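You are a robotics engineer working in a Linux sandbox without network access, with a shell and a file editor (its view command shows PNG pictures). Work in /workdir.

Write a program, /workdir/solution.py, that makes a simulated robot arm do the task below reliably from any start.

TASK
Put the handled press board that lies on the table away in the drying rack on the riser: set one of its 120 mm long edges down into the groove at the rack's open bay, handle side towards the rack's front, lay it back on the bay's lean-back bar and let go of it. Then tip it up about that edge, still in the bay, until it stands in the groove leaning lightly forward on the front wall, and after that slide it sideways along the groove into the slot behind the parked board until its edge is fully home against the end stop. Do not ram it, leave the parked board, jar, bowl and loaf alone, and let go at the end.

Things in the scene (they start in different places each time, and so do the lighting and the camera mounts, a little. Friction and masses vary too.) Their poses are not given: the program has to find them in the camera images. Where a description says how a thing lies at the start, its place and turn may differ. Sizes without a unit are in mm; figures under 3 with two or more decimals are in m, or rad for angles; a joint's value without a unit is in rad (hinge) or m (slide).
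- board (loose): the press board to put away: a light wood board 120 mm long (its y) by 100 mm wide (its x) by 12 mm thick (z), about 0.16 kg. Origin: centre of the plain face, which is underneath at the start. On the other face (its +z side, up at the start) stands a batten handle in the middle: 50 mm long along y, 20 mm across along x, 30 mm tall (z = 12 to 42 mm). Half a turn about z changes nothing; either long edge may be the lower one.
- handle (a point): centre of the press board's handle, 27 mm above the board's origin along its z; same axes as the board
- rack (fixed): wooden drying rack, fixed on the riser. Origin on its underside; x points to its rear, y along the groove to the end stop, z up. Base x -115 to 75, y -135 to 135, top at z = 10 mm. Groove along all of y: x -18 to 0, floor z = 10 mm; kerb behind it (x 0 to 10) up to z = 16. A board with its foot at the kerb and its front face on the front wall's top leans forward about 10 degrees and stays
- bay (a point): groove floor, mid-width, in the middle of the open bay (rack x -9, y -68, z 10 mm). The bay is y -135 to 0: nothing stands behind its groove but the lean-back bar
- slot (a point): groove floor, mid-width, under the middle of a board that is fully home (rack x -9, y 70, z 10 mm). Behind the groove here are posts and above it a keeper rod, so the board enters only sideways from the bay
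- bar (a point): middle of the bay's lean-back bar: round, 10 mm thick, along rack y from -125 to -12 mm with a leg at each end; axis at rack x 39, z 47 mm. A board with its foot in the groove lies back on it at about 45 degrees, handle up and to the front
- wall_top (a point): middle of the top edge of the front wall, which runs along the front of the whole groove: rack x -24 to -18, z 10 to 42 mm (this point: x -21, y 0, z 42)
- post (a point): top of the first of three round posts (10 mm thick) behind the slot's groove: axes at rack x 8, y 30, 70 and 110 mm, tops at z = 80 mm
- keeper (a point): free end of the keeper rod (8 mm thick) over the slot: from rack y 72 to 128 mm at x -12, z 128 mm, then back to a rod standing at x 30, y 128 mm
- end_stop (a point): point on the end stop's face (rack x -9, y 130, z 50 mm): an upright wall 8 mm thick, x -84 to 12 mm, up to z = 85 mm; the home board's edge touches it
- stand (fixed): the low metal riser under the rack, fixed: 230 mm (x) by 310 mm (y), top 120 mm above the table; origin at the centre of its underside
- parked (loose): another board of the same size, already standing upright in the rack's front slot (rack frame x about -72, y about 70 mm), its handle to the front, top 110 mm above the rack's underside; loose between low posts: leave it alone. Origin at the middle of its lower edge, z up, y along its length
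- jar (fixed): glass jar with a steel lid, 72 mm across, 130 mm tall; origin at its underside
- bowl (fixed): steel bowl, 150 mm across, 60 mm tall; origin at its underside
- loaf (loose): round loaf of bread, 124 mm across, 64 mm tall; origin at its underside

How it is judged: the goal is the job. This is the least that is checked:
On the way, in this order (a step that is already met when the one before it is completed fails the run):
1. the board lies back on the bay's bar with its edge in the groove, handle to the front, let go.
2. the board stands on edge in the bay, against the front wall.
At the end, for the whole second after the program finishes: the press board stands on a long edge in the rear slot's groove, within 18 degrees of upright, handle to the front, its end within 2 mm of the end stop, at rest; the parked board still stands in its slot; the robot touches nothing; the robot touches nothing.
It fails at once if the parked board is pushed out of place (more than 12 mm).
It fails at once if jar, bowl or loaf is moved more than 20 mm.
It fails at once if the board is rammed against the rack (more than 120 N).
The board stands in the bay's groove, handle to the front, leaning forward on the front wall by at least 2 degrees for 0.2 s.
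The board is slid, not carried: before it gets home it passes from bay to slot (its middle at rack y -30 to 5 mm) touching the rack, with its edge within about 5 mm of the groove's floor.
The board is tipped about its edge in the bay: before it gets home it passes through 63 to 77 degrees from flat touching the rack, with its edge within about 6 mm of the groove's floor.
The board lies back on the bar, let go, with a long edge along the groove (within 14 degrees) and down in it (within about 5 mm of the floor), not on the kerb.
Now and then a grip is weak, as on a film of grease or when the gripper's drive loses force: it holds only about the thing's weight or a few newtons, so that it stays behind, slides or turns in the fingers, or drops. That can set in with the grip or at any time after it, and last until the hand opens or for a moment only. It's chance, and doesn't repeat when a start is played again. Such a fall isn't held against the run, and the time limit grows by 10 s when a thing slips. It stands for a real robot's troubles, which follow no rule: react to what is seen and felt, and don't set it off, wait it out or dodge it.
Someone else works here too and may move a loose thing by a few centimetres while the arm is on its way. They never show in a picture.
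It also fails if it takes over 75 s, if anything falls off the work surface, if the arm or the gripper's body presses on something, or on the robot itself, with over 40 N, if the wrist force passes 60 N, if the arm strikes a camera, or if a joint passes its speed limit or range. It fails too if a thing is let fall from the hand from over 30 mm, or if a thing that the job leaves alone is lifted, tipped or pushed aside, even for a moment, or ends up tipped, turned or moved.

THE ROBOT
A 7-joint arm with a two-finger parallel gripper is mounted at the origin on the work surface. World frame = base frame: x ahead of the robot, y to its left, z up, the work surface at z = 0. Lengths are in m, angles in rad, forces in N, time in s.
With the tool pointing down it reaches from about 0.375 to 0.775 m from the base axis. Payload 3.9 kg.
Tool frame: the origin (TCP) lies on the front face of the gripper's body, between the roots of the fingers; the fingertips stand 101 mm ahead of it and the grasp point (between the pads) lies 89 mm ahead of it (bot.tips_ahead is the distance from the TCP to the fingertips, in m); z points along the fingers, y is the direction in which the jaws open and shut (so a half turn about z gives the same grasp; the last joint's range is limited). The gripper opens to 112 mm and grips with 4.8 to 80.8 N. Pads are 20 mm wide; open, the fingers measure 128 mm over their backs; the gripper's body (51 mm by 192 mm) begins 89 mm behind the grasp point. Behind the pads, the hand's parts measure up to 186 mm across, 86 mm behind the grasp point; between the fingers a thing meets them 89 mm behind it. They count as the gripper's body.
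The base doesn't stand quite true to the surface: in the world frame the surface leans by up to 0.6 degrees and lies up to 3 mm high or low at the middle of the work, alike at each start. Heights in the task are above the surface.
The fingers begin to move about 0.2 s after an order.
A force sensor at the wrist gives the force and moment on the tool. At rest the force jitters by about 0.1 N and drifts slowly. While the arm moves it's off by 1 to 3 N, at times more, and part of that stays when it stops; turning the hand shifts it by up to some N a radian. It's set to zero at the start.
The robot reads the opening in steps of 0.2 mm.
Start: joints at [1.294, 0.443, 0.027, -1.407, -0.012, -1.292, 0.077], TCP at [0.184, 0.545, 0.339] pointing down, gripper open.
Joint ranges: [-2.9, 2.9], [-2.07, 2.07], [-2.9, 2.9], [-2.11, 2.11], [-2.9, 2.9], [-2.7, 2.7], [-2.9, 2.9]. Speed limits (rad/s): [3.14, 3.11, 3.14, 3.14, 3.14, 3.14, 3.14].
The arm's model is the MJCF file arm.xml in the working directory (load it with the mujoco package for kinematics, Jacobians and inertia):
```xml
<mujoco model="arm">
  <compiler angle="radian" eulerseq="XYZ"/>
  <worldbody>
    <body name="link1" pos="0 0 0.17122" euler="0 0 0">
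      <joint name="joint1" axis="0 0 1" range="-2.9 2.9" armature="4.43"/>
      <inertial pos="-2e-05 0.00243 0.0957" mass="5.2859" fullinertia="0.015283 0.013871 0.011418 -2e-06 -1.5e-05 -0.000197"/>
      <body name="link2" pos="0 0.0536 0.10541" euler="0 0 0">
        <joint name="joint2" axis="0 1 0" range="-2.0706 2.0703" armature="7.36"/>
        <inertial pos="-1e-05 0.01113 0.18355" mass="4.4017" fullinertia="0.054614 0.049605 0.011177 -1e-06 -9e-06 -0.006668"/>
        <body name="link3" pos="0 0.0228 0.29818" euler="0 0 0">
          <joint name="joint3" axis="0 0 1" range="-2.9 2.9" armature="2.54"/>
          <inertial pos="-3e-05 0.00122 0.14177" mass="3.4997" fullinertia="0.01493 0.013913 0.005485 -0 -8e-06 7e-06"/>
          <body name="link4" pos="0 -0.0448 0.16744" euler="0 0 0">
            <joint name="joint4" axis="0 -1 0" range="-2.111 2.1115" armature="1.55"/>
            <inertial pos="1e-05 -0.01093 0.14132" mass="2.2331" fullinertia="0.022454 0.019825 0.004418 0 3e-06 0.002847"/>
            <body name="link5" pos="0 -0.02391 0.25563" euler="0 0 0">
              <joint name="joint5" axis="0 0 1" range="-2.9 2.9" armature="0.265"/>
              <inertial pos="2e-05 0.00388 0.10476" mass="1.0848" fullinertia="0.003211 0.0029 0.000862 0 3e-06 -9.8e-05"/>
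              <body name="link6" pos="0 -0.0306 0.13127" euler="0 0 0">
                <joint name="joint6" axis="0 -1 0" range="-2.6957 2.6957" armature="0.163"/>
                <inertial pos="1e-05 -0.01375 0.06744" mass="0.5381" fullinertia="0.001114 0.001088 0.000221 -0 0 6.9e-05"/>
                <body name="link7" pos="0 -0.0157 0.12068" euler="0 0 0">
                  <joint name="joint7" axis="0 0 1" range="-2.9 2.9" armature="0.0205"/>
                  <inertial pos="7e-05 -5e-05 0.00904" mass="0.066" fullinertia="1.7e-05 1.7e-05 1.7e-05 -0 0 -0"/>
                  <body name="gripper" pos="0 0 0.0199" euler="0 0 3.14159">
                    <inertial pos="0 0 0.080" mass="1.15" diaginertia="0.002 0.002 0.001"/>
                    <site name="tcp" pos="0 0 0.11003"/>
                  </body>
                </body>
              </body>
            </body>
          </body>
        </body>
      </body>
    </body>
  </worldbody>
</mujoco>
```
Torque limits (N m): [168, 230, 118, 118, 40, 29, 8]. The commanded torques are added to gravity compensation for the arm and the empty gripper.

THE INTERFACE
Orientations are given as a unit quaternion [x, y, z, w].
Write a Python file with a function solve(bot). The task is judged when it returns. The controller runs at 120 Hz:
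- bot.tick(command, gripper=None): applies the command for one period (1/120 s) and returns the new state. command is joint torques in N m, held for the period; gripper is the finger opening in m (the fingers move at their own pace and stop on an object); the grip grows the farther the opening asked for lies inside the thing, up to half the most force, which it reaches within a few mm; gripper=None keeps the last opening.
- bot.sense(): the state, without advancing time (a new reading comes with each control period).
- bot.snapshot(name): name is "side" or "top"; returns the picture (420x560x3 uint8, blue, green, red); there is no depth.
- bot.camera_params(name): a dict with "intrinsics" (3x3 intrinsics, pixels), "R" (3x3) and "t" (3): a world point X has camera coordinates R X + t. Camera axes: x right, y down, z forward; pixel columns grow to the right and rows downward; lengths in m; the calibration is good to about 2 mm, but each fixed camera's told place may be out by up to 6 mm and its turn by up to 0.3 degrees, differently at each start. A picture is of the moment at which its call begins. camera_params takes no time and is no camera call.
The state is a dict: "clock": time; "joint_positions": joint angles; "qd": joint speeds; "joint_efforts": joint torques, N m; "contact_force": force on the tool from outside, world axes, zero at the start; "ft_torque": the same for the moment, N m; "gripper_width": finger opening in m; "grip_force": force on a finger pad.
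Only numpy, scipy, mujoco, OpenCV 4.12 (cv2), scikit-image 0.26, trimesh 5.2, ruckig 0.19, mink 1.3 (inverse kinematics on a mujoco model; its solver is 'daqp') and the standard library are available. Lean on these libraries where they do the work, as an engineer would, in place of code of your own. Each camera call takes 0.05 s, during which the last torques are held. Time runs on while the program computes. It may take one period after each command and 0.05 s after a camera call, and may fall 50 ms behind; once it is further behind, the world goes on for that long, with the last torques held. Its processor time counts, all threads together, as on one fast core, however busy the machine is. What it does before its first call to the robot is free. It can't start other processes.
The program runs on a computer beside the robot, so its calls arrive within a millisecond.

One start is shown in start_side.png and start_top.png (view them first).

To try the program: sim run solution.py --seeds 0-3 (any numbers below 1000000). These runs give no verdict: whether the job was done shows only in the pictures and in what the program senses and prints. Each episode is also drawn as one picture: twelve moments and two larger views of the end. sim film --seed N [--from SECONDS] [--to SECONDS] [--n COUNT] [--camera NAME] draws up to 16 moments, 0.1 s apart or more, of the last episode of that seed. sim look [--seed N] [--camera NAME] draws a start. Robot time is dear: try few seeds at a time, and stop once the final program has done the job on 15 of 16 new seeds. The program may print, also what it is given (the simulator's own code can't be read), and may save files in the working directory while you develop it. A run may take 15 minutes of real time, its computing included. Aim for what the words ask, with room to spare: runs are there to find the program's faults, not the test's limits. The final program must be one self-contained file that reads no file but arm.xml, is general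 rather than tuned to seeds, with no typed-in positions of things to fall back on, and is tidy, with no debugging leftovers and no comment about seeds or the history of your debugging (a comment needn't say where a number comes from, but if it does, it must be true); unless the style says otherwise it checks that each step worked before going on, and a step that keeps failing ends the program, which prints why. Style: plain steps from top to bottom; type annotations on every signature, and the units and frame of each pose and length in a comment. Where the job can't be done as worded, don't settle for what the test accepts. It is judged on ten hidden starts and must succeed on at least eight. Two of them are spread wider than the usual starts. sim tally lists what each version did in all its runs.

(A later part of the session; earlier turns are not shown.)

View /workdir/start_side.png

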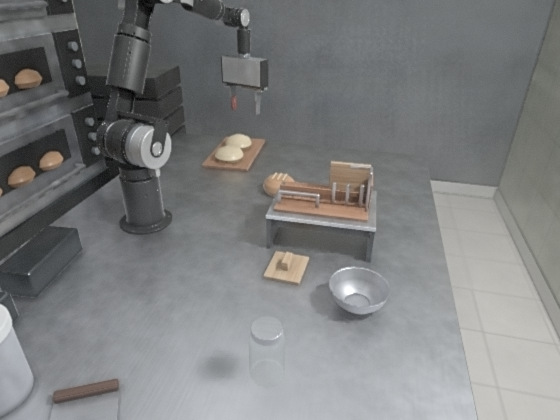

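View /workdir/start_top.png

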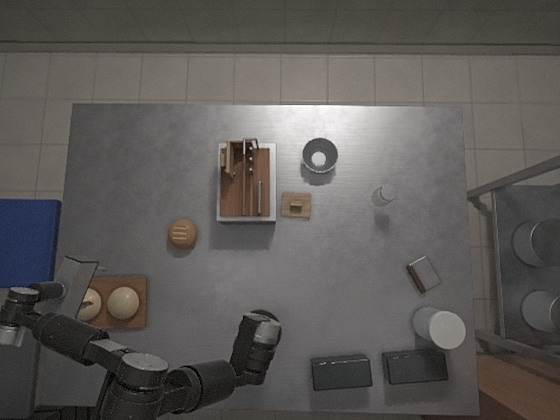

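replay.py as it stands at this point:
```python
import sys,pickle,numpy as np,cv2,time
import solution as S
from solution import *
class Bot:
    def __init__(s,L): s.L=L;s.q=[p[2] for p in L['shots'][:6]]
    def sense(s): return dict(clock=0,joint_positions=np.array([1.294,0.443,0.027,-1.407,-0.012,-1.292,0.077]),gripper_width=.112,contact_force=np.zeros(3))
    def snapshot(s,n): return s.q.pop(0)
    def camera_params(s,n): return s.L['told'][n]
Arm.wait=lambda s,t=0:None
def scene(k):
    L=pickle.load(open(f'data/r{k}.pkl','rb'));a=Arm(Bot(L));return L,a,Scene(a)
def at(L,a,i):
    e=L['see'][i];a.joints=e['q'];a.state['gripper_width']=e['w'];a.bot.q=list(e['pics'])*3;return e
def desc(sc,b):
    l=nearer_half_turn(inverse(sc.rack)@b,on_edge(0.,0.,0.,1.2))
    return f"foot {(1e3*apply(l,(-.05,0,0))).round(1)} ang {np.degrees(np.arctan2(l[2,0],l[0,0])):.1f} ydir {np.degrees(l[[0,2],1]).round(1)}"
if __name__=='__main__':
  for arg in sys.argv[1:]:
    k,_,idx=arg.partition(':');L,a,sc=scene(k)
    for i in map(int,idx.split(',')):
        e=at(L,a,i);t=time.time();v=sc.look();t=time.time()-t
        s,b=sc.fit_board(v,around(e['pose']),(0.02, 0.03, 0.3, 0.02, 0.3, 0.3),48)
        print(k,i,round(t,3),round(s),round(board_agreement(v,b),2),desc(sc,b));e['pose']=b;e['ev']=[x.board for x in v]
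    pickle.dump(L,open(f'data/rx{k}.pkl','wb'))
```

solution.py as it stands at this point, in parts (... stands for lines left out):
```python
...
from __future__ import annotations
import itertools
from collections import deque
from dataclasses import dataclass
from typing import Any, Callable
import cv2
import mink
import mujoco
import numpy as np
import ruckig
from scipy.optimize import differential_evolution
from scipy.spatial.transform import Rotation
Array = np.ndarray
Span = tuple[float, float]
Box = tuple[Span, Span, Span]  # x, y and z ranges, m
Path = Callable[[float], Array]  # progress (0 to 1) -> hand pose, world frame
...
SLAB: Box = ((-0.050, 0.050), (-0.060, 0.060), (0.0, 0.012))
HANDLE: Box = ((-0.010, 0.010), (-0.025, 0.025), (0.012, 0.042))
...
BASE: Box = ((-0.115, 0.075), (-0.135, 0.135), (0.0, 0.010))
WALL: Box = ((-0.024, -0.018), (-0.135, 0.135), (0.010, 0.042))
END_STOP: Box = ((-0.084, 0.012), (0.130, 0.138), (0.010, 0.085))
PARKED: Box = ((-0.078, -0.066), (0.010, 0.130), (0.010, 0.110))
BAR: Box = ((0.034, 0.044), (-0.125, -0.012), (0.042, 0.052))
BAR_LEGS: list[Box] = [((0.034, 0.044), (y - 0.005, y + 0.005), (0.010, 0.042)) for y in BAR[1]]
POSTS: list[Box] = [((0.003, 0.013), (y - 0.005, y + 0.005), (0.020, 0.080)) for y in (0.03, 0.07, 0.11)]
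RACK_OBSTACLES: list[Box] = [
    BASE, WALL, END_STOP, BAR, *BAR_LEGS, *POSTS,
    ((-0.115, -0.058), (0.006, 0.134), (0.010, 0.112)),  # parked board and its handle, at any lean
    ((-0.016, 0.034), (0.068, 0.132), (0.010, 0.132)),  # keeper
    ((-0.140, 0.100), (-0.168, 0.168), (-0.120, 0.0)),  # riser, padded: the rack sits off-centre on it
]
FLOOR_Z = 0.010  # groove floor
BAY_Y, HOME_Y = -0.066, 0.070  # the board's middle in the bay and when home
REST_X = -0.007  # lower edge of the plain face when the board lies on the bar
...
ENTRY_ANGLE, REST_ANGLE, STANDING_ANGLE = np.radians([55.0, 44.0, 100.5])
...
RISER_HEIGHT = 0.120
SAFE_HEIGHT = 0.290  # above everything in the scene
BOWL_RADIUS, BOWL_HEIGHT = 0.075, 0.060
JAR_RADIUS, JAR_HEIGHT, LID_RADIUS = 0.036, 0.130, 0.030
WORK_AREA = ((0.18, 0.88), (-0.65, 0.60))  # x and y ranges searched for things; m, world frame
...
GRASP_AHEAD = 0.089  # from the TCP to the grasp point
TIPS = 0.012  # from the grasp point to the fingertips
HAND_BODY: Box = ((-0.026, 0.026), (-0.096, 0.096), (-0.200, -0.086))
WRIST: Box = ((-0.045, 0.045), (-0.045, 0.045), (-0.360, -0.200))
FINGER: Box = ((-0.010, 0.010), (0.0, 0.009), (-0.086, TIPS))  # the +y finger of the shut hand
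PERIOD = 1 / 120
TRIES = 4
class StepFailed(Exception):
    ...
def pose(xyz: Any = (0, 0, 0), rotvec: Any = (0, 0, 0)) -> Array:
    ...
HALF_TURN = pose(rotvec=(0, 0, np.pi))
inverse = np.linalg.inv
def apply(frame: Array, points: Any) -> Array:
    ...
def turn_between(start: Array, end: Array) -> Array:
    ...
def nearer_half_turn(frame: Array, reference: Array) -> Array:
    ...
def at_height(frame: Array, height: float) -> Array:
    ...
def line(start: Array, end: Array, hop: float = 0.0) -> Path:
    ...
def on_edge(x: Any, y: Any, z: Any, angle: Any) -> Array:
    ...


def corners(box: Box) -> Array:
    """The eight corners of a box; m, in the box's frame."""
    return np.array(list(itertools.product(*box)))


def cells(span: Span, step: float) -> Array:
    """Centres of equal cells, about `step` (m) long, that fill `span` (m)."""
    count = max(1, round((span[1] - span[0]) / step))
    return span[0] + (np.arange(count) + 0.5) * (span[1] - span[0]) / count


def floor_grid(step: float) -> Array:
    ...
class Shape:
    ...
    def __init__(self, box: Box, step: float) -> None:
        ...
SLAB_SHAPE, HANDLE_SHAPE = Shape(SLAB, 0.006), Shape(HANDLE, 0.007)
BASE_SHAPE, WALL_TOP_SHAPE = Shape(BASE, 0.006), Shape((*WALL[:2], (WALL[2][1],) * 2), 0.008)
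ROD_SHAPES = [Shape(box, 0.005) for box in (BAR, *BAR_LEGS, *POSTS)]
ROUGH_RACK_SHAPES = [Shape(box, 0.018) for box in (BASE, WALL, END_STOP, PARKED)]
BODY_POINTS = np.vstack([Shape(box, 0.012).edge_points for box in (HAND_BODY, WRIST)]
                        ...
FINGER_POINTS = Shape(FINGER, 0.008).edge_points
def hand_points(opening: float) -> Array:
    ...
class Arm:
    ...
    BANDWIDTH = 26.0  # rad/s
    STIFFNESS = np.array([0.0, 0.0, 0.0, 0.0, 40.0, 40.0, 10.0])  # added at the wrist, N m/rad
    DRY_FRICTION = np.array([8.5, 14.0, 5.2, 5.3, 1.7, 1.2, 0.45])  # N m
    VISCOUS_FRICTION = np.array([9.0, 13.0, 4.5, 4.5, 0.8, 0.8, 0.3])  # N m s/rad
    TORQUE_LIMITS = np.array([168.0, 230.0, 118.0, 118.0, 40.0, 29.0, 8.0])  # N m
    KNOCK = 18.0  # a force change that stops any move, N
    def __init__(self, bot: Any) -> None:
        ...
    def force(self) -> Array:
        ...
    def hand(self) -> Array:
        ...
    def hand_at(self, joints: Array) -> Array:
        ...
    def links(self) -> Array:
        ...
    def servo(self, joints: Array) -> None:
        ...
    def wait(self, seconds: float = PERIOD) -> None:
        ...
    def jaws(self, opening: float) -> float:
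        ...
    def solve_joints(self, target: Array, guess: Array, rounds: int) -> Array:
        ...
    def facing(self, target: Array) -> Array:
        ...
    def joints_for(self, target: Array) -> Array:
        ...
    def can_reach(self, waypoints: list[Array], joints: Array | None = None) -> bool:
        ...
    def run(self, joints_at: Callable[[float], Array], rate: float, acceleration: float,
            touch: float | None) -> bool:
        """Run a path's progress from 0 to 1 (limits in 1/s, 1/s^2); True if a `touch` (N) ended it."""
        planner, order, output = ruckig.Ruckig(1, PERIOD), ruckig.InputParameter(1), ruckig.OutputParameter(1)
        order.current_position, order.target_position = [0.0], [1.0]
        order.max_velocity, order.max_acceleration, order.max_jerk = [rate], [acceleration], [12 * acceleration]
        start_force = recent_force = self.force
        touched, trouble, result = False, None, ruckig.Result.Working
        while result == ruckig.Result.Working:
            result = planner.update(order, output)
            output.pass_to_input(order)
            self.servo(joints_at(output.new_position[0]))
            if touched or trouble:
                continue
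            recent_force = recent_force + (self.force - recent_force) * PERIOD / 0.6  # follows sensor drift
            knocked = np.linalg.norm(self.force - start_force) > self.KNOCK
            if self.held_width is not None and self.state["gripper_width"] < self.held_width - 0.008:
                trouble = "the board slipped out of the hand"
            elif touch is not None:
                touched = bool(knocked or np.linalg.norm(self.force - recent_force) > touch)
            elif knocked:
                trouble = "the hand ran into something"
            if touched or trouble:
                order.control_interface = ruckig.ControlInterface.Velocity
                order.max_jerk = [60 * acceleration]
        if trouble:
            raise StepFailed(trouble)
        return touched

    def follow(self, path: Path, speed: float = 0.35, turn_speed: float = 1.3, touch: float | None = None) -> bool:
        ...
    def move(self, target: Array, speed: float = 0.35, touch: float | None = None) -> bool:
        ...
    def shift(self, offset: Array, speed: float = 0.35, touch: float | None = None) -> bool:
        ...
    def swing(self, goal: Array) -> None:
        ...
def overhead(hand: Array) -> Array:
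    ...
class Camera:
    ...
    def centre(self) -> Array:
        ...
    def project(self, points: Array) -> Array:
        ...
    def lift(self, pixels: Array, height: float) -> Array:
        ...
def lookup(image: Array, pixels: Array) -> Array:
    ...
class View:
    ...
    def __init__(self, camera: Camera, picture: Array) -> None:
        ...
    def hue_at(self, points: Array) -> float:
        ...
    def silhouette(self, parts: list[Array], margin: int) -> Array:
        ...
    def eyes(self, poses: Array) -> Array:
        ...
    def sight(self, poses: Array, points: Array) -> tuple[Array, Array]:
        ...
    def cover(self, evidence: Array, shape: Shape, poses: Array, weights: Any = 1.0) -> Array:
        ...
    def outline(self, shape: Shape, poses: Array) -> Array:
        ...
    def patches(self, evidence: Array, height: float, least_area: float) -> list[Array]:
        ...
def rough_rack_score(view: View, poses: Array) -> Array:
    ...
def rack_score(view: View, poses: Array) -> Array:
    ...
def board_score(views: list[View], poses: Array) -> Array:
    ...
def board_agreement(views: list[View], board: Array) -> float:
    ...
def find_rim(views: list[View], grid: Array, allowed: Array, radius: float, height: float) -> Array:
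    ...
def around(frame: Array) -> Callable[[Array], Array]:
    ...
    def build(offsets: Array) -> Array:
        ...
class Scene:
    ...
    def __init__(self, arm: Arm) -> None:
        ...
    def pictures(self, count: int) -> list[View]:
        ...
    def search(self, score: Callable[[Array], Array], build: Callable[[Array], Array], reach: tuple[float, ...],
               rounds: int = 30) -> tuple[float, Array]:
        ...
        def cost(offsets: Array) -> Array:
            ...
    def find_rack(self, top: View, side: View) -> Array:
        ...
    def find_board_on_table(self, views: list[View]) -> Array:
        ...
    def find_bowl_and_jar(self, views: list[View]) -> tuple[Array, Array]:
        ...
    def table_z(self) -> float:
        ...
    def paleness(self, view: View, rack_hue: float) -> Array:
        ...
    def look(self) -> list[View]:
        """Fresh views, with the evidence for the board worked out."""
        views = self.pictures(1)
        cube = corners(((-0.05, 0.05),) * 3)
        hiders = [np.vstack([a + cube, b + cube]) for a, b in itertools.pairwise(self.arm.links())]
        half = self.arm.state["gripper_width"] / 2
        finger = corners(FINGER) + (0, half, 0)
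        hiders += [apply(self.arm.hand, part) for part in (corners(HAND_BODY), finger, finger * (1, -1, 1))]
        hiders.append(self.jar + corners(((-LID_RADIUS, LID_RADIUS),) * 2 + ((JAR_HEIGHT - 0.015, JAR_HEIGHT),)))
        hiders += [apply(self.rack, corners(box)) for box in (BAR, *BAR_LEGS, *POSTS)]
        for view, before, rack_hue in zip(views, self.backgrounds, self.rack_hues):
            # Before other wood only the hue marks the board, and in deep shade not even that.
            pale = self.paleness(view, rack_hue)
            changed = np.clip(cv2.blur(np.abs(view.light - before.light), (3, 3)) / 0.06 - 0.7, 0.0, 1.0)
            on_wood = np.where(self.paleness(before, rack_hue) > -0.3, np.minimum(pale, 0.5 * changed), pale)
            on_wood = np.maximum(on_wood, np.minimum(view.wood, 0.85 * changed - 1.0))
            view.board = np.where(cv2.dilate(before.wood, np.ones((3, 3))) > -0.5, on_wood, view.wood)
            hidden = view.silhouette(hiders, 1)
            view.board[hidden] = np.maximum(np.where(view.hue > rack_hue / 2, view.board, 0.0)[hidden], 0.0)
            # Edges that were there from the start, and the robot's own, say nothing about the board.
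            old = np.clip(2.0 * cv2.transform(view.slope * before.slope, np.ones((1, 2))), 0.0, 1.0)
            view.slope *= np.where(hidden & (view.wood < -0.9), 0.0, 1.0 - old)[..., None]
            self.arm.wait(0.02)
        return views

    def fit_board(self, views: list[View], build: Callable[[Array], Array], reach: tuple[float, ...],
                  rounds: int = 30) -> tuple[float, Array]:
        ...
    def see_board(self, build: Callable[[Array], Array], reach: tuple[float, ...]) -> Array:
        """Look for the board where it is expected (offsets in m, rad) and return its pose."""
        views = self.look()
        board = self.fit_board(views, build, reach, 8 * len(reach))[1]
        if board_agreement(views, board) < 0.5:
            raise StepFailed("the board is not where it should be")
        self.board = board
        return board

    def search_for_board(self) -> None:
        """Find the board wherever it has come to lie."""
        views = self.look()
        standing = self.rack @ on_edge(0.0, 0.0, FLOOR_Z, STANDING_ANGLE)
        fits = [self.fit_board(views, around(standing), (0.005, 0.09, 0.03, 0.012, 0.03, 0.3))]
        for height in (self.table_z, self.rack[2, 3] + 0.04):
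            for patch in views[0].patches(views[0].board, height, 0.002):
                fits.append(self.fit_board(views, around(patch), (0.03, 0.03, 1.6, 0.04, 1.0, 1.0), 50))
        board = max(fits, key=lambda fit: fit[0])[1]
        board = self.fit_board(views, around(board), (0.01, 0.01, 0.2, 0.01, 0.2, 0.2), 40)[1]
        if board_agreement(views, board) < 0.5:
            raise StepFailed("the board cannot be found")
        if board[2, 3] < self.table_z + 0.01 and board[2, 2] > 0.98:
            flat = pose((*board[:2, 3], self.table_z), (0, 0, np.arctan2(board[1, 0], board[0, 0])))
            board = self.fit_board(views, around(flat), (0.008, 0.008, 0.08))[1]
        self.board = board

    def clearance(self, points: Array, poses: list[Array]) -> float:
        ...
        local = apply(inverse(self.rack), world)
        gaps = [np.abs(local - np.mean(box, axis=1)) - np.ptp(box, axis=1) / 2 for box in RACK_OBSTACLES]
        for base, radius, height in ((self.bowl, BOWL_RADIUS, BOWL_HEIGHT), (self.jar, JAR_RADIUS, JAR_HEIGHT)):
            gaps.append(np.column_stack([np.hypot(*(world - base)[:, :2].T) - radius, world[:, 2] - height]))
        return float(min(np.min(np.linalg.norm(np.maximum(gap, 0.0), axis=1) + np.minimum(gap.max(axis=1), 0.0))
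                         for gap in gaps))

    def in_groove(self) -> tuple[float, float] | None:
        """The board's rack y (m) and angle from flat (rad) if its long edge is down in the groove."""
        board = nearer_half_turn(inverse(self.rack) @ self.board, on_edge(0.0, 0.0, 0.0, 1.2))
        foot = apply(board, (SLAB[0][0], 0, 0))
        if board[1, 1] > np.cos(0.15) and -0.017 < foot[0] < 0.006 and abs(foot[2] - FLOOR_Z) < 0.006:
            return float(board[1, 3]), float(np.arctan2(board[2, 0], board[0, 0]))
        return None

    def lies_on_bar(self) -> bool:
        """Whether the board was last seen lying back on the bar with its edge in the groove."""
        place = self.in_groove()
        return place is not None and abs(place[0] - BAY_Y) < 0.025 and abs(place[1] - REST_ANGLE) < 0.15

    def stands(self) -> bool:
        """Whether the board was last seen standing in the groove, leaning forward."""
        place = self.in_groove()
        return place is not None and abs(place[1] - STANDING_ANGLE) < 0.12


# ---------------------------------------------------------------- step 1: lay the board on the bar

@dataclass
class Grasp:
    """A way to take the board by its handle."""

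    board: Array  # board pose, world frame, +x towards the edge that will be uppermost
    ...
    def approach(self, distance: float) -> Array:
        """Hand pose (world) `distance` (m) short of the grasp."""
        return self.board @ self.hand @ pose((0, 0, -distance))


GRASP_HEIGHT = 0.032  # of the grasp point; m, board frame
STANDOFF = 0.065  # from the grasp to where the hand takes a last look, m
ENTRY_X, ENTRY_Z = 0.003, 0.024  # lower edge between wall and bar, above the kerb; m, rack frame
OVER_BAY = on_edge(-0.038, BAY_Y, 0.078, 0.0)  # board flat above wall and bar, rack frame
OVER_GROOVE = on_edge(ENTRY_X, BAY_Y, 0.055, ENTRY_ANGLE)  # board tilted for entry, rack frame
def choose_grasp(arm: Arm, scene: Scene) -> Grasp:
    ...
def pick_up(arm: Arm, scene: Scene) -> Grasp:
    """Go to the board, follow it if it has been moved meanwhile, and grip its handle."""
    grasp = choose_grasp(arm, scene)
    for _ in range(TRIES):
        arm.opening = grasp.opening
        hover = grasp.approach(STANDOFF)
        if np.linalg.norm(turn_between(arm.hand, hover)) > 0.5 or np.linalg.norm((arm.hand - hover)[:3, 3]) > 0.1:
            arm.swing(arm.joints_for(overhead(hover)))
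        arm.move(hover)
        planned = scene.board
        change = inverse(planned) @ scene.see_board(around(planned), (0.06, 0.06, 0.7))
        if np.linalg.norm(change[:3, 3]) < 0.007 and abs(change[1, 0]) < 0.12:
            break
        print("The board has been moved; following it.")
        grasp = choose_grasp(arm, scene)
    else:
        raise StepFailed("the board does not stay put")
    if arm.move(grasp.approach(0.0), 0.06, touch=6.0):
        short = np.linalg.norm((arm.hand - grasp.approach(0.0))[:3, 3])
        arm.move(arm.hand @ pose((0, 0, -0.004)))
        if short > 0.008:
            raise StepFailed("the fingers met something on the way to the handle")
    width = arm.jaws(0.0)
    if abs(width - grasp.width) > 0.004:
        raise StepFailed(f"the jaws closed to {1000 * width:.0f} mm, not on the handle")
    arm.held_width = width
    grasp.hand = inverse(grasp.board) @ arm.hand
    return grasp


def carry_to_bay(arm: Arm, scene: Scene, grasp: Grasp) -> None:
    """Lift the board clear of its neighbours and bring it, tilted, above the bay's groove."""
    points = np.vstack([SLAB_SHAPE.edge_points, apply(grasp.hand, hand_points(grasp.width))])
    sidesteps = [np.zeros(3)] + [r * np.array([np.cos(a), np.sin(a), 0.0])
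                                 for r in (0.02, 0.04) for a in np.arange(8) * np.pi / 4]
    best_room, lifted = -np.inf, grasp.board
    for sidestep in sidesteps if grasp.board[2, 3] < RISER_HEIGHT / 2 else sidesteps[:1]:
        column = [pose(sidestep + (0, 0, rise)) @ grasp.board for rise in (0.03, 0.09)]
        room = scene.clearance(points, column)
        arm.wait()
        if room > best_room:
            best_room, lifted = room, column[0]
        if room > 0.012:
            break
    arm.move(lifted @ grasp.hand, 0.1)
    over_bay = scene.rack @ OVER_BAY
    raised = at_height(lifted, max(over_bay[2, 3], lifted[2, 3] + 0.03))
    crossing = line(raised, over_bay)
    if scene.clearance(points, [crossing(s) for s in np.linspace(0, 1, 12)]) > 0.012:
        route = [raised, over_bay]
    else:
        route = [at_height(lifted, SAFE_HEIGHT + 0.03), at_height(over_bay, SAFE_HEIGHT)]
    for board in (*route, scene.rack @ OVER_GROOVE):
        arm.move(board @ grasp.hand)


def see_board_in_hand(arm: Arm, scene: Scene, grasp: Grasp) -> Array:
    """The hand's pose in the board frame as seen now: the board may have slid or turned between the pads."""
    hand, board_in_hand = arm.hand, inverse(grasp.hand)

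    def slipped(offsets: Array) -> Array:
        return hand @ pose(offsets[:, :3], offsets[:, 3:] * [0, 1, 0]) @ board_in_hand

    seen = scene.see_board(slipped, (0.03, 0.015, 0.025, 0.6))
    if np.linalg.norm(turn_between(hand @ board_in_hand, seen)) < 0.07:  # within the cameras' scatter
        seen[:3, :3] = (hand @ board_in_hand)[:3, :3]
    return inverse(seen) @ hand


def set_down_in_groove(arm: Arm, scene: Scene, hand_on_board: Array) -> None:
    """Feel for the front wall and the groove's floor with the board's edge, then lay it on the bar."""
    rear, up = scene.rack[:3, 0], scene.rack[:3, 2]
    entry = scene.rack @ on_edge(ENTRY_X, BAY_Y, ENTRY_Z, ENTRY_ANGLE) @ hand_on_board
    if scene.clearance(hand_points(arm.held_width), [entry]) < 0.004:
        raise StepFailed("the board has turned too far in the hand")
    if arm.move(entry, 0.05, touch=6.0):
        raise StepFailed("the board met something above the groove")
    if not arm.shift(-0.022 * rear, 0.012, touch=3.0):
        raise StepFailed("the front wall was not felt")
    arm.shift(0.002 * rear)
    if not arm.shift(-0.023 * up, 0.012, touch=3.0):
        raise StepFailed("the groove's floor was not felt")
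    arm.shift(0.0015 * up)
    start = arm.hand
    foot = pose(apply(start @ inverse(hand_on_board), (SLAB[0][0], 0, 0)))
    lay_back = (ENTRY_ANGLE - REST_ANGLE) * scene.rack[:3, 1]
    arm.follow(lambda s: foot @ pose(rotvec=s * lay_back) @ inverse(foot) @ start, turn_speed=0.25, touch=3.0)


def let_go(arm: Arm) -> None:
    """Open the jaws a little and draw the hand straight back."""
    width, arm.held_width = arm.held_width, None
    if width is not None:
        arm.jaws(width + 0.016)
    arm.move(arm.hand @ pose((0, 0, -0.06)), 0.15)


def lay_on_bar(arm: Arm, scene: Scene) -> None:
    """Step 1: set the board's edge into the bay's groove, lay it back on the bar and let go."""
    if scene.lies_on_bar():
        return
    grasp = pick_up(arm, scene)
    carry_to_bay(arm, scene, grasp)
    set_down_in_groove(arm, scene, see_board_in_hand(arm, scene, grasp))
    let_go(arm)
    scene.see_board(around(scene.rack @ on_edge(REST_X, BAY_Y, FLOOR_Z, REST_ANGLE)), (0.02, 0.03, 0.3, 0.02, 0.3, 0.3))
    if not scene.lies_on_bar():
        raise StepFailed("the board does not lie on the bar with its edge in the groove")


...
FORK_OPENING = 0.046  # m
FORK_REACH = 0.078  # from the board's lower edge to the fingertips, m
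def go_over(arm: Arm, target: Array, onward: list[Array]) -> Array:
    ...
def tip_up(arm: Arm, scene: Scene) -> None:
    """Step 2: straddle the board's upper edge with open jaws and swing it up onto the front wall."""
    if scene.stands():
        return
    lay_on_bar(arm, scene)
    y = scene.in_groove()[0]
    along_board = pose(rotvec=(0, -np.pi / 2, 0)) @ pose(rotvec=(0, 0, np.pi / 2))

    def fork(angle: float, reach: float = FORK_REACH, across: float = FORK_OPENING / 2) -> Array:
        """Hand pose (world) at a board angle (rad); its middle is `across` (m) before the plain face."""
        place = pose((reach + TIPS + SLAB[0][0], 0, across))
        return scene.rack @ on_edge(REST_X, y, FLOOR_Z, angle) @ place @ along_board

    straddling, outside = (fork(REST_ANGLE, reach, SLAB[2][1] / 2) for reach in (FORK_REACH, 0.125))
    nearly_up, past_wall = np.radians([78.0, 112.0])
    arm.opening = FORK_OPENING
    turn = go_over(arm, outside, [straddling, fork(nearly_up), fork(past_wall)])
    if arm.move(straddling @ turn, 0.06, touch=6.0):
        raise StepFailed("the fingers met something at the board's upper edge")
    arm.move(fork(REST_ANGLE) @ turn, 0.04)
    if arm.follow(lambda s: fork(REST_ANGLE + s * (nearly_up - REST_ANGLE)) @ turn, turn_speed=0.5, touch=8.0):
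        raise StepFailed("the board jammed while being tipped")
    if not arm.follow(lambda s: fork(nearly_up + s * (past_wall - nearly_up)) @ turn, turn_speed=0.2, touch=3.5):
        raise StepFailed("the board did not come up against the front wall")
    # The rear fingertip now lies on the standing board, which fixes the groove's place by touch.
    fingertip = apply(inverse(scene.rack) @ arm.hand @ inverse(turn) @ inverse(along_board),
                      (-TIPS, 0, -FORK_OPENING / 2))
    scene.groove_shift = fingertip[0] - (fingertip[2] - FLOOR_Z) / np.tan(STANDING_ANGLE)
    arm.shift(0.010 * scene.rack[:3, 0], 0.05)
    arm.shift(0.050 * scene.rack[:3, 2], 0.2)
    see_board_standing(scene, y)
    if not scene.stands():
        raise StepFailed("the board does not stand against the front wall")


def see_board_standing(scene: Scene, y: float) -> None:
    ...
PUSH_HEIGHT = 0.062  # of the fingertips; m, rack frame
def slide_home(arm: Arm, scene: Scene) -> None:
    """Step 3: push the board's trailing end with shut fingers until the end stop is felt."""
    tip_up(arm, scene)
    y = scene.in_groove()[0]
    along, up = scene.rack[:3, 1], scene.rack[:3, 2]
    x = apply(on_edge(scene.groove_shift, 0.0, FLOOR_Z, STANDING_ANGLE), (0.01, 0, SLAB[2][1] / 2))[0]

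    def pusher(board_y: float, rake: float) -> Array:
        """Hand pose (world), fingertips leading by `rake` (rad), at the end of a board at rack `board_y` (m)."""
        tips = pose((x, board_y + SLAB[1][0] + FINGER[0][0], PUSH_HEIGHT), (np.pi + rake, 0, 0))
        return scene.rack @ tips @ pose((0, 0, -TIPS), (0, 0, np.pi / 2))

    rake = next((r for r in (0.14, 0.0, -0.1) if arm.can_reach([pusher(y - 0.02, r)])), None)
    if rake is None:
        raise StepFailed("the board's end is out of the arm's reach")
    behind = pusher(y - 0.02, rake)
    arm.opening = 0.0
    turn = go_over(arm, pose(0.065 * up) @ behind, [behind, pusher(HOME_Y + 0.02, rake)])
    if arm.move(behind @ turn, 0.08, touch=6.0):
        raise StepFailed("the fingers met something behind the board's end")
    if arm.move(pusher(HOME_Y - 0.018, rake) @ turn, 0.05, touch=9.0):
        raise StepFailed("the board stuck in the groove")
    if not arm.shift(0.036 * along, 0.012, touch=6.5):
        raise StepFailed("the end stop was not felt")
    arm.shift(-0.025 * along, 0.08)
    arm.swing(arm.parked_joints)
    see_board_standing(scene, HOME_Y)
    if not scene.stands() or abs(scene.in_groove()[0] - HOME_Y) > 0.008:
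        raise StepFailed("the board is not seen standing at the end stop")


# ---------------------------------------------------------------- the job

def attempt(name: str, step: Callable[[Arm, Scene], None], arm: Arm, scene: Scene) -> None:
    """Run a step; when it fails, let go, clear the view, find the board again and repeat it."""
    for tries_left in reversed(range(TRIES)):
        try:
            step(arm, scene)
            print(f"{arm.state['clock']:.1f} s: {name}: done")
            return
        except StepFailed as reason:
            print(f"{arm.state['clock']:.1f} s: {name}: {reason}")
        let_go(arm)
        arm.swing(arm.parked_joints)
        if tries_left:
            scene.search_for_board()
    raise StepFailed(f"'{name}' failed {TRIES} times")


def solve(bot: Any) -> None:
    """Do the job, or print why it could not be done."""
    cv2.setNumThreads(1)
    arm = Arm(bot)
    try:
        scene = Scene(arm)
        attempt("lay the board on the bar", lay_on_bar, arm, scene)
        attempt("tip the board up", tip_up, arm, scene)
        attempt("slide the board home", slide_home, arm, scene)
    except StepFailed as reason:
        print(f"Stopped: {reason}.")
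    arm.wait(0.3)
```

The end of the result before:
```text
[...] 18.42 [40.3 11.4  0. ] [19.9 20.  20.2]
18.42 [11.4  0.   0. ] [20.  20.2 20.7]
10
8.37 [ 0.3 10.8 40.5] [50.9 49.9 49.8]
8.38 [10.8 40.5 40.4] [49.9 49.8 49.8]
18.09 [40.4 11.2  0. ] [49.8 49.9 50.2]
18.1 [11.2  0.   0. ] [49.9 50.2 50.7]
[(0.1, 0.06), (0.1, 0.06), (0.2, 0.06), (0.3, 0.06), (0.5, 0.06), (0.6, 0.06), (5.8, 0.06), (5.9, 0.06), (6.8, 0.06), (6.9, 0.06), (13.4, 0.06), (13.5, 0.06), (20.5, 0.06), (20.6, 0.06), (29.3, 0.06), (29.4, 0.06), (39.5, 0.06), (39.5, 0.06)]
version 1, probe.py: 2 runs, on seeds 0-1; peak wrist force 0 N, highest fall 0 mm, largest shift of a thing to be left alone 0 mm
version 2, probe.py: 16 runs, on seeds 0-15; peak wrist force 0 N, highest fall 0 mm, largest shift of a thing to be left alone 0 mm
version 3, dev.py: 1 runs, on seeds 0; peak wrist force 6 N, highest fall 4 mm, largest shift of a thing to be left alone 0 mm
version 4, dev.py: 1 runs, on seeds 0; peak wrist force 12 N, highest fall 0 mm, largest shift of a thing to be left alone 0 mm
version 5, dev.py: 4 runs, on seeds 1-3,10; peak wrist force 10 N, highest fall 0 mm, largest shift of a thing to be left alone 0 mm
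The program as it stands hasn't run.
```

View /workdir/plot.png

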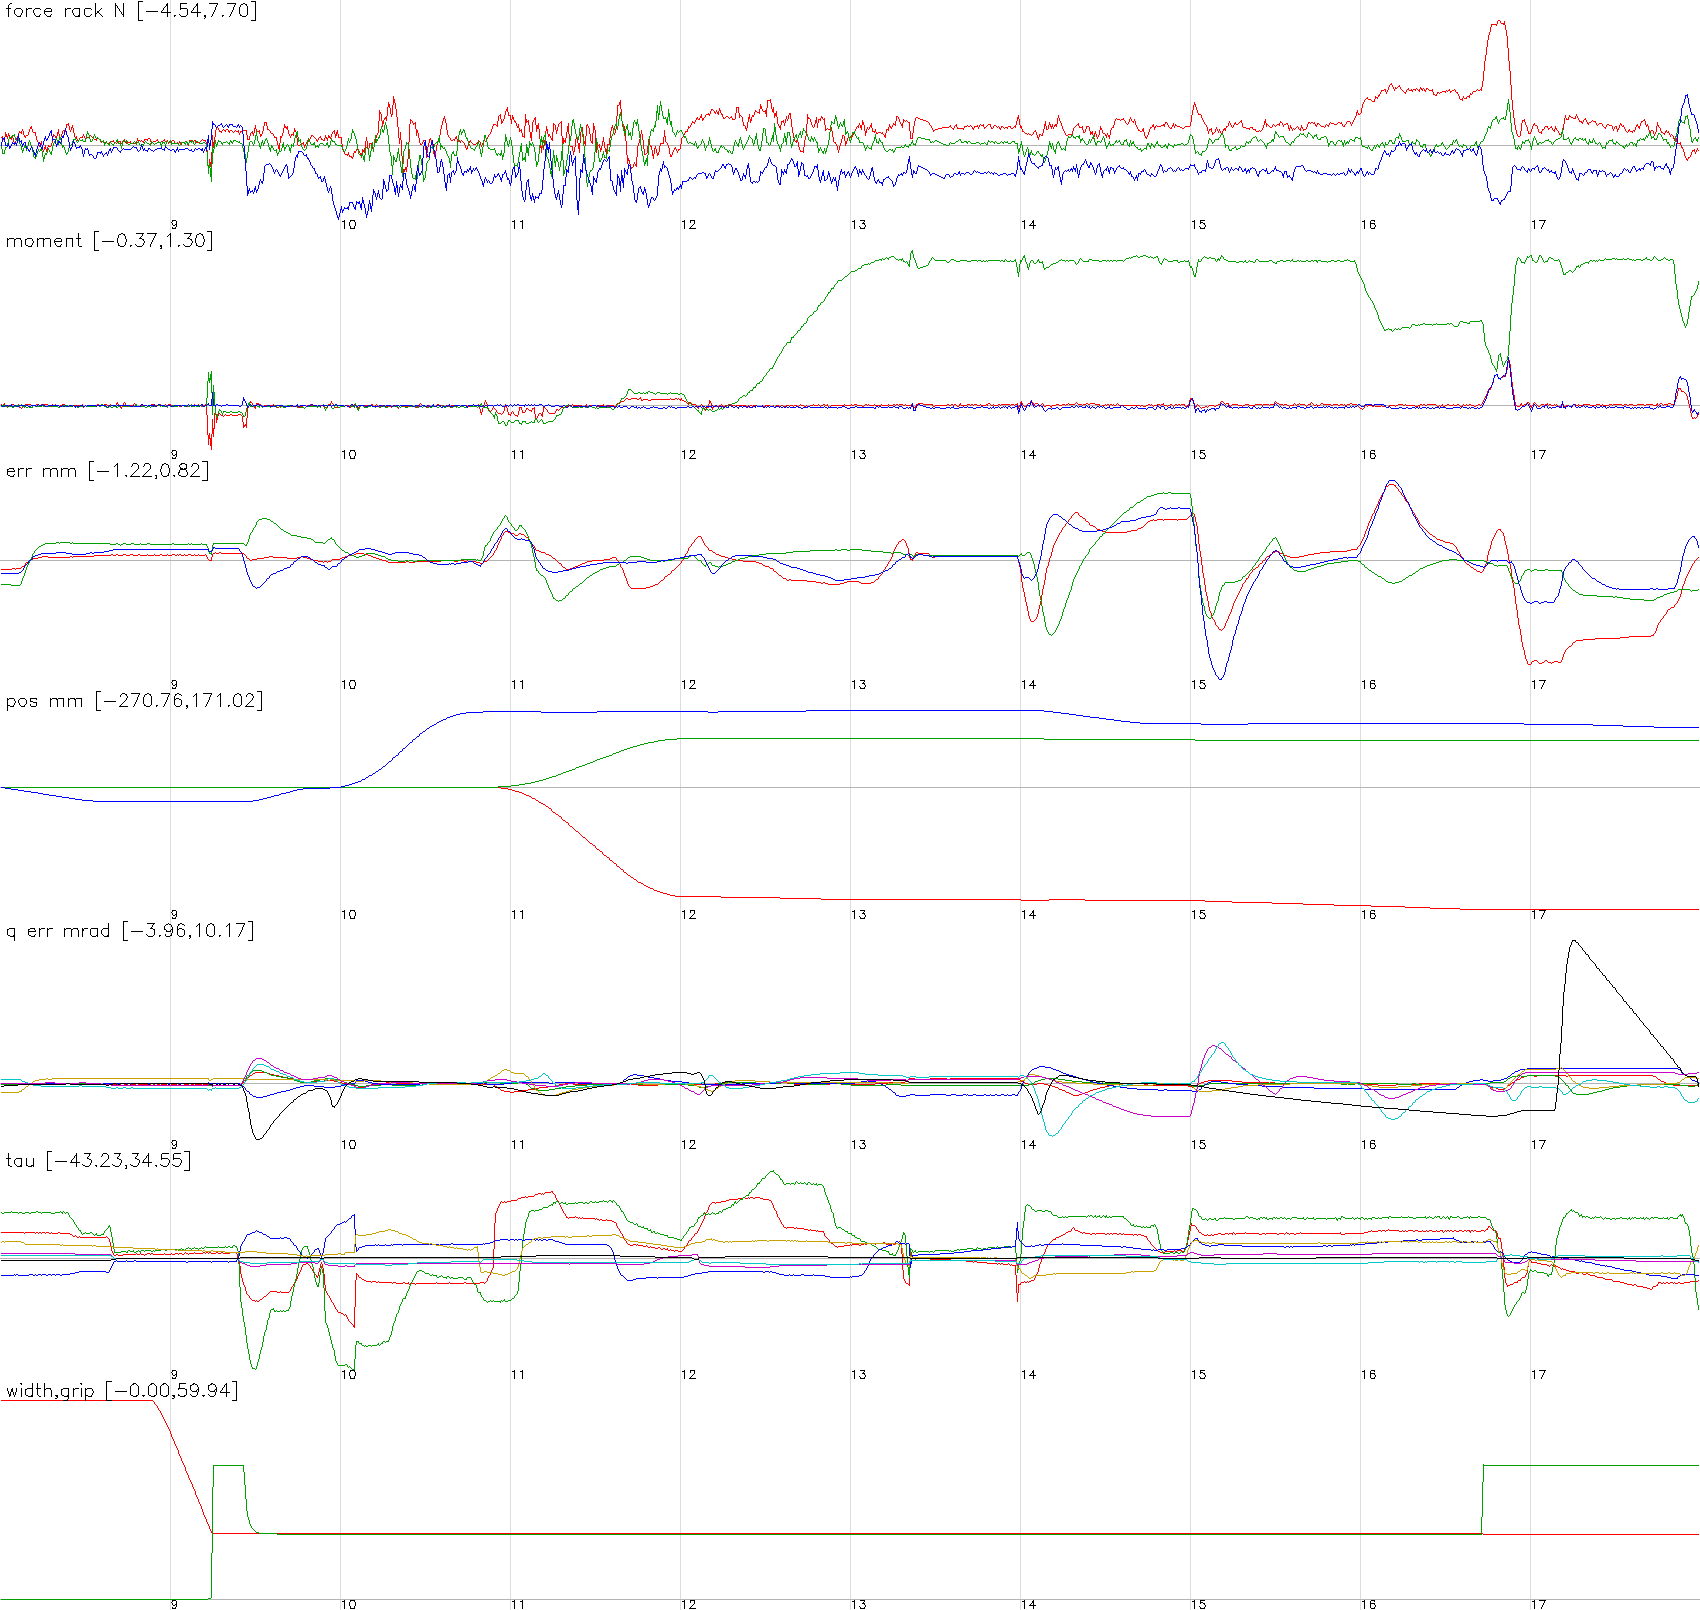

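```bash
cd /workdir; python3 - <<'E'
s=open('solution.py').read()
def rep(a,b):
    global s
    assert s.count(a)==1,(s.count(a),a)
    s=s.replace(a,b)
rep('''                order.max_jerk = [60 * acceleration]
''','''                braking = acceleration * (10.0 if touched else 2.0)
                order.max_acceleration, order.max_jerk = [braking], [60 * braking]
''')
rep('''        hiders.append(self.jar + corners(((-LID_RADIUS, LID_RADIUS),) * 2 + ((JAR_HEIGHT - 0.015, JAR_HEIGHT),)))
''','''        hiders.append(self.jar + np.vstack([circle(LID_RADIUS, JAR_HEIGHT - drop) for drop in (0.0, 0.015)]))
        hiders.append(self.bowl + np.vstack([circle(BOWL_RADIUS, BOWL_HEIGHT), circle(0.6 * BOWL_RADIUS, 0.0)]))
''')
rep('''def cells(span''','''def circle(radius: float, height: float) -> Array:
    """Points (m) on a level circle at `height` (m) above the origin."""
    angles = np.linspace(0.0, 2 * np.pi, 16, endpoint=False)
    return np.column_stack([radius * np.cos(angles), radius * np.sin(angles), np.full(16, height)])


def cells(span''')
s=s.replace("board_agreement(views, board) < 0.5","board_agreement(views, board) < LEAST_AGREEMENT")
rep("TRIES = 4\n","TRIES = 4\nLAST_TRY_BY = 62.0  # no later try could end within the time limit, s\nLEAST_AGREEMENT = 0.35  # see board_agreement\n")
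a=s.index("    def in_groove(self)");b=s.index("# ---------------------------------------------------------------- step 1")
s=s[:a]+'''    def in_groove(self) -> tuple[float, float] | None:
        """The board's rack y (m) and angle from flat (rad) if it was last seen with a long edge in the groove."""
        board = nearer_half_turn(inverse(self.rack) @ self.board, on_edge(0.0, 0.0, 0.0, ENTRY_ANGLE))
        y, angle = float(board[1, 3]), float(np.arctan2(board[2, 0], board[0, 0]))
        raised, _, off_plane = apply(inverse(on_edge(REST_X, y, FLOOR_Z, angle)), board[:3, 3])  # m, board frame
        seated = -0.012 < raised < 0.006 and abs(off_plane) < 0.011
        return (y, angle) if seated and board[1, 1] > np.cos(0.15) and angle > REST_ANGLE - 0.15 else None

    def lies_on_bar(self) -> bool:
        """Whether the board was last seen lying back on the bar with its edge in the groove."""
        place = self.in_groove()
        return place is not None and abs(place[0] - BAY_Y) < 0.025 and place[1] < REST_ANGLE + 0.12

    def stands(self) -> bool:
        """Whether the board was last seen standing in the groove, leaning forward."""
        place = self.in_groove()
        return place is not None and place[1] > STANDING_ANGLE - 0.12


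'''+s[b:]
rep("arm.move(grasp.approach(0.0), 0.06, touch=6.0)","arm.move(grasp.approach(0.0), 0.045, touch=5.0)")
a=s.index("def carry_to_bay");b=s.index("def see_board_in_hand")
s=s[:a]+'''def lift(arm: Arm, scene: Scene, grasp: Grasp) -> None:
    """Raise the board a little, stepping aside if the riser or the bowl overhangs it, and test the grip."""
    firm_grip = arm.state["grip_force"]
    on_table = grasp.board[2, 3] < RISER_HEIGHT / 2
    sidesteps = [np.zeros(3), *circle(0.02, 0.0)[::2], *circle(0.04, 0.0)[::2]] if on_table else [np.zeros(3)]
    best_room, best_step = -np.inf, sidesteps[0]
    for step in sidesteps:
        room = scene.clearance(grasp.load, [pose(step + (0, 0, rise)) @ grasp.board for rise in (0.03, 0.09)])
        arm.wait()
        if room > best_room:
            best_room, best_step = room, step
        if room > 0.012:
            break
    arm.shift(best_step + (0, 0, 0.025), 0.1)
    if arm.state["grip_force"] < 0.75 * firm_grip:
        raise StepFailed("the grip has gone weak")


def carry_to_bay(arm: Arm, scene: Scene, grasp: Grasp) -> None:
    """Bring the board over the bay, no higher than need be, and tilt it above the groove."""
    lifted, over_bay = arm.hand @ inverse(grasp.hand), scene.rack @ OVER_BAY
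    route = [at_height(lifted, max(over_bay[2, 3], lifted[2, 3] + 0.03)), over_bay]
    crossing = line(*route)
    if scene.clearance(grasp.load, [crossing(s) for s in np.linspace(0, 1, 12)]) < 0.012:
        route = [at_height(lifted, SAFE_HEIGHT + 0.03), at_height(over_bay, SAFE_HEIGHT), over_bay]
    for board in (*route, scene.rack @ OVER_GROOVE):
        arm.move(board @ grasp.hand)


'''+s[b:]
rep('''        return self.board @ self.hand @ pose((0, 0, -distance))
''','''        return self.board @ self.hand @ pose((0, 0, -distance))

    @property
    def load(self) -> Array:
        """Points on the board and on the hand that holds it; m, board frame."""
        return np.vstack([SLAB_SHAPE.edge_points[::2], apply(self.hand, hand_points(self.width))])
''')
rep('''    if arm.move(entry, 0.05, touch=6.0):
        raise StepFailed("the board met something above the groove")
    if not arm.shift(-0.022 * rear, 0.012, touch=3.0):
        raise StepFailed("the front wall was not felt")
    arm.shift(0.002 * rear)
    if not arm.shift(-0.023 * up, 0.012, touch=3.0):
        raise StepFailed("the groove's floor was not felt")
    arm.shift(0.0015 * up)
''','''    if arm.move(entry, 0.04, touch=5.0):
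        raise StepFailed("the board met something above the groove")
    # A weak grip gives way before wall or floor is felt; the look after letting go tells how it went.
    arm.shift(-0.020 * rear, 0.012, touch=2.5)
    arm.shift(0.002 * rear)
    arm.shift(-0.022 * up, 0.012, touch=2.5)
    arm.shift(0.0015 * up)
''')
rep('''    carry_to_bay(arm, scene, grasp)
    set_down''','''    lift(arm, scene, grasp)
    carry_to_bay(arm, scene, grasp)
    set_down''')
rep('''    width, arm.held_width = arm.held_width, None
    if width is not None:
        arm.jaws(width + 0.016)
''','''    arm.held_width = None
    if arm.state["grip_force"] > 0.5 or arm.opening < arm.state["gripper_width"] - 0.002:
        arm.jaws(min(arm.state["gripper_width"] + 0.016, 0.11))
''')
rep('''    if scene.stands():
        return
    lay_on_bar(arm, scene)
    y = scene.in_groove()[0]
''','''    if scene.stands():
        return
    if scene.in_groove() is None:
        lay_on_bar(arm, scene)
    y, seen_angle = scene.in_groove()
    start = REST_ANGLE if scene.lies_on_bar() else seen_angle
''')
a=s.index("    straddling, outside = (fork");b=s.index("    if not arm.follow(lambda s: fork(nearly_up")
s=s[:a]+'''    straddling, outside = (fork(start, reach, SLAB[2][1] / 2) for reach in (FORK_REACH, 0.125))
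    nearly_up, past_wall = max(start, np.radians(78.0)), np.radians(112.0)
    if scene.clearance(hand_points(FORK_OPENING), [straddling, fork(nearly_up), fork(STANDING_ANGLE)]) < 0.003:
        raise StepFailed("there is no room for the hand at the board's upper edge")
    arm.opening = FORK_OPENING
    turn = go_over(arm, outside, [straddling, fork(nearly_up), fork(past_wall)])
    if arm.move(straddling @ turn, 0.045, touch=5.0):
        raise StepFailed("the fingers met something at the board's upper edge")
    arm.move(fork(start) @ turn, 0.04)
    if arm.follow(lambda s: fork(start + s * (nearly_up - start)) @ turn, turn_speed=0.5, touch=8.0):
        raise StepFailed("the board jammed while being tipped")
'''+s[b:]
rep('''    tip_up(arm, scene)
    y = scene.in_groove()[0]
    along''','''    place = scene.in_groove()
    if place is None or place[0] < POSTS[0][1][1] + SLAB[1][0]:  # not yet held up by the posts
        tip_up(arm, scene)
    y = scene.in_groove()[0]
    along''')
rep("arm.move(behind @ turn, 0.08, touch=6.0)","arm.move(behind @ turn, 0.05, touch=5.0)")
rep('''    if not scene.stands() or abs(scene.in_groove()[0] - HOME_Y) > 0.008:
''','''    place = scene.in_groove()
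    if place is None or abs(place[0] - HOME_Y) > 0.01:
''')
a=s.index("def attempt(");b=s.index("def solve(")
s=s[:a]+'''def withdraw(arm: Arm, scene: Scene) -> None:
    """After a failure: set the board down if it is still held, let go, and clear the cameras' view."""
    width, arm.held_width = arm.held_width, None
    if width is not None and arm.state["gripper_width"] > width / 2:
        arm.move(at_height(arm.hand, scene.table_z + GRASP_HEIGHT - 0.012), 0.03, touch=3.0)
    let_go(arm)
    arm.swing(arm.parked_joints)


def attempt(name: str, step: Callable[[Arm, Scene], None], arm: Arm, scene: Scene) -> None:
    """Run a step; when it fails, withdraw, find the board again and repeat it."""
    for count in itertools.count(1):
        try:
            step(arm, scene)
            print(f"{arm.state['clock']:.1f} s: {name}: done")
            return
        except StepFailed as reason:
            print(f"{arm.state['clock']:.1f} s: {name}: {reason}")
        withdraw(arm, scene)
        if count == TRIES or arm.state["clock"] > LAST_TRY_BY:
            raise StepFailed(f"could not {name} (tries: {count})")
        scene.search_for_board()


'''+s[b:]
rep('''        arm.move(at_height(arm.hand, scene''','''        arm.move(at_height(arm.hand, scene''')
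rep('''    width, arm.held_width = arm.held_width, None
    if width is not None and arm.state["gripper_width"] > width / 2:
''','''    width, arm.held_width = arm.held_width, None
    arm.wait(0.15)
    if width is not None and arm.state["gripper_width"] > width - 0.008:
''')
rep('''    if arm.state["grip_force"] > 0.5 or arm.opening < arm.state["gripper_width"] - 0.002:
''','''    if arm.opening < arm.state["gripper_width"] - 0.002:
''')
open('solution.py','w').write(s)
E
cat > reach.py <<'E'
from replay import *
L,a,sc=scene(0)
def pusher(rack,y,rake,h=.062,roll=0):
    return rack@pose((-.017,y-.07,h),(0,roll,0))@pose(rotvec=(np.pi+rake,0,0))@pose((0,0,-TIPS),(0,0,np.pi/2))
for x in(.44,.46,.48,.5,.52,.66):
  for y in(-.05,.1,.2,.32):
    o=[]
    for yaw in(-110,-90,-70):
        R=pose((x,y,.12),(0,0,np.radians(yaw)));ok=lambda p:any(a.can_reach([q@t for q in p]) for t in(np.eye(4),HALF_TURN))
        al=pose(rotvec=(0,-np.pi/2,0))@pose(rotvec=(0,0,np.pi/2));fk=lambda an:R@on_edge(REST_X,BAY_Y,.01,np.radians(an))@pose((.04,0,.023))@al
        h=pose((0,0,GRASP_HEIGHT),(0,0,np.pi/2))@pose(rotvec=(0,np.pi,0))
        o.append(''.join(str(int(ok([pusher(R,yy,r,hh) for yy in(-.086,.09)]))) for hh in(.062,.085) for r in(.14,0,-.1,-.25))+' f%d'%ok([fk(44),fk(78),fk(112)])+' p%d'%ok([R@b@h for b in(OVER_BAY,OVER_GROOVE,on_edge(REST_X,BAY_Y,.01,.77))]))
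    print(x,y,o)
E
python3 reach.py
```

```text
0.44 -0.05 ['01111111 f1 p1', '01111111 f1 p1', '11111111 f1 p1']
0.44 0.1 ['11111111 f1 p1', '11111111 f1 p1', '01111111 f1 p1']
0.44 0.2 ['11111111 f0 p1', '11111111 f1 p1', '11111111 f1 p1']
0.44 0.32 ['11111111 f0 p1', '11111111 f1 p1', '11111111 f1 p1']
0.46 -0.05 ['11111111 f1 p1', '11111111 f1 p1', '11111111 f1 p1']
0.46 0.1 ['11111111 f1 p1', '11111111 f1 p1', '11111111 f1 p1']
0.46 0.2 ['11111111 f1 p1', '11111111 f1 p1', '11111111 f1 p1']
0.46 0.32 ['11111111 f1 p1', '11111111 f1 p1', '11111111 f1 p1']
0.48 -0.05 ['11111111 f1 p1', '11111111 f1 p1', '11111111 f1 p1']
0.48 0.1 ['11111111 f1 p1', '11111111 f1 p1', '11111111 f1 p1']
0.48 0.2 ['11111111 f1 p1', '11111111 f1 p1', '11111111 f1 p1']
0.48 0.32 ['11111111 f1 p1', '11111111 f1 p1', '11111111 f1 p1']
0.5 -0.05 ['11111111 f1 p1', '11111111 f1 p1', '11111111 f1 p1']
0.5 0.1 ['11111111 f1 p1', '11111111 f1 p1', '11111111 f1 p1']
0.5 0.2 ['11111111 f1 p1', '11111111 f1 p1', '11111111 f1 p1']
0.5 0.32 ['11111111 f1 p1', '11111111 f1 p1', '11111111 f1 p1']
0.52 -0.05 ['11111111 f1 p1', '11111111 f1 p1', '11111111 f1 p1']
0.52 0.1 ['11111111 f1 p1', '11111111 f1 p1', '11111111 f1 p1']
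0.52 0.2 ['11111111 f1 p1', '11111111 f1 p1', '11111111 f1 p1']
0.52 0.32 ['11111111 f1 p1', '11111111 f1 p1', '11111111 f1 p1']
0.66 -0.05 ['11111111 f1 p1', '11111111 f1 p1', '11111111 f1 p1']
0.66 0.1 ['11111111 f1 p1', '11111111 f1 p1', '11111111 f1 p1']
0.66 0.2 ['11111111 f1 p1', '11111111 f1 p1', '11111111 f1 p1']
0.66 0.32 ['11101110 f0 p0', '11101110 f1 p1', '11101110 f1 p1']
```

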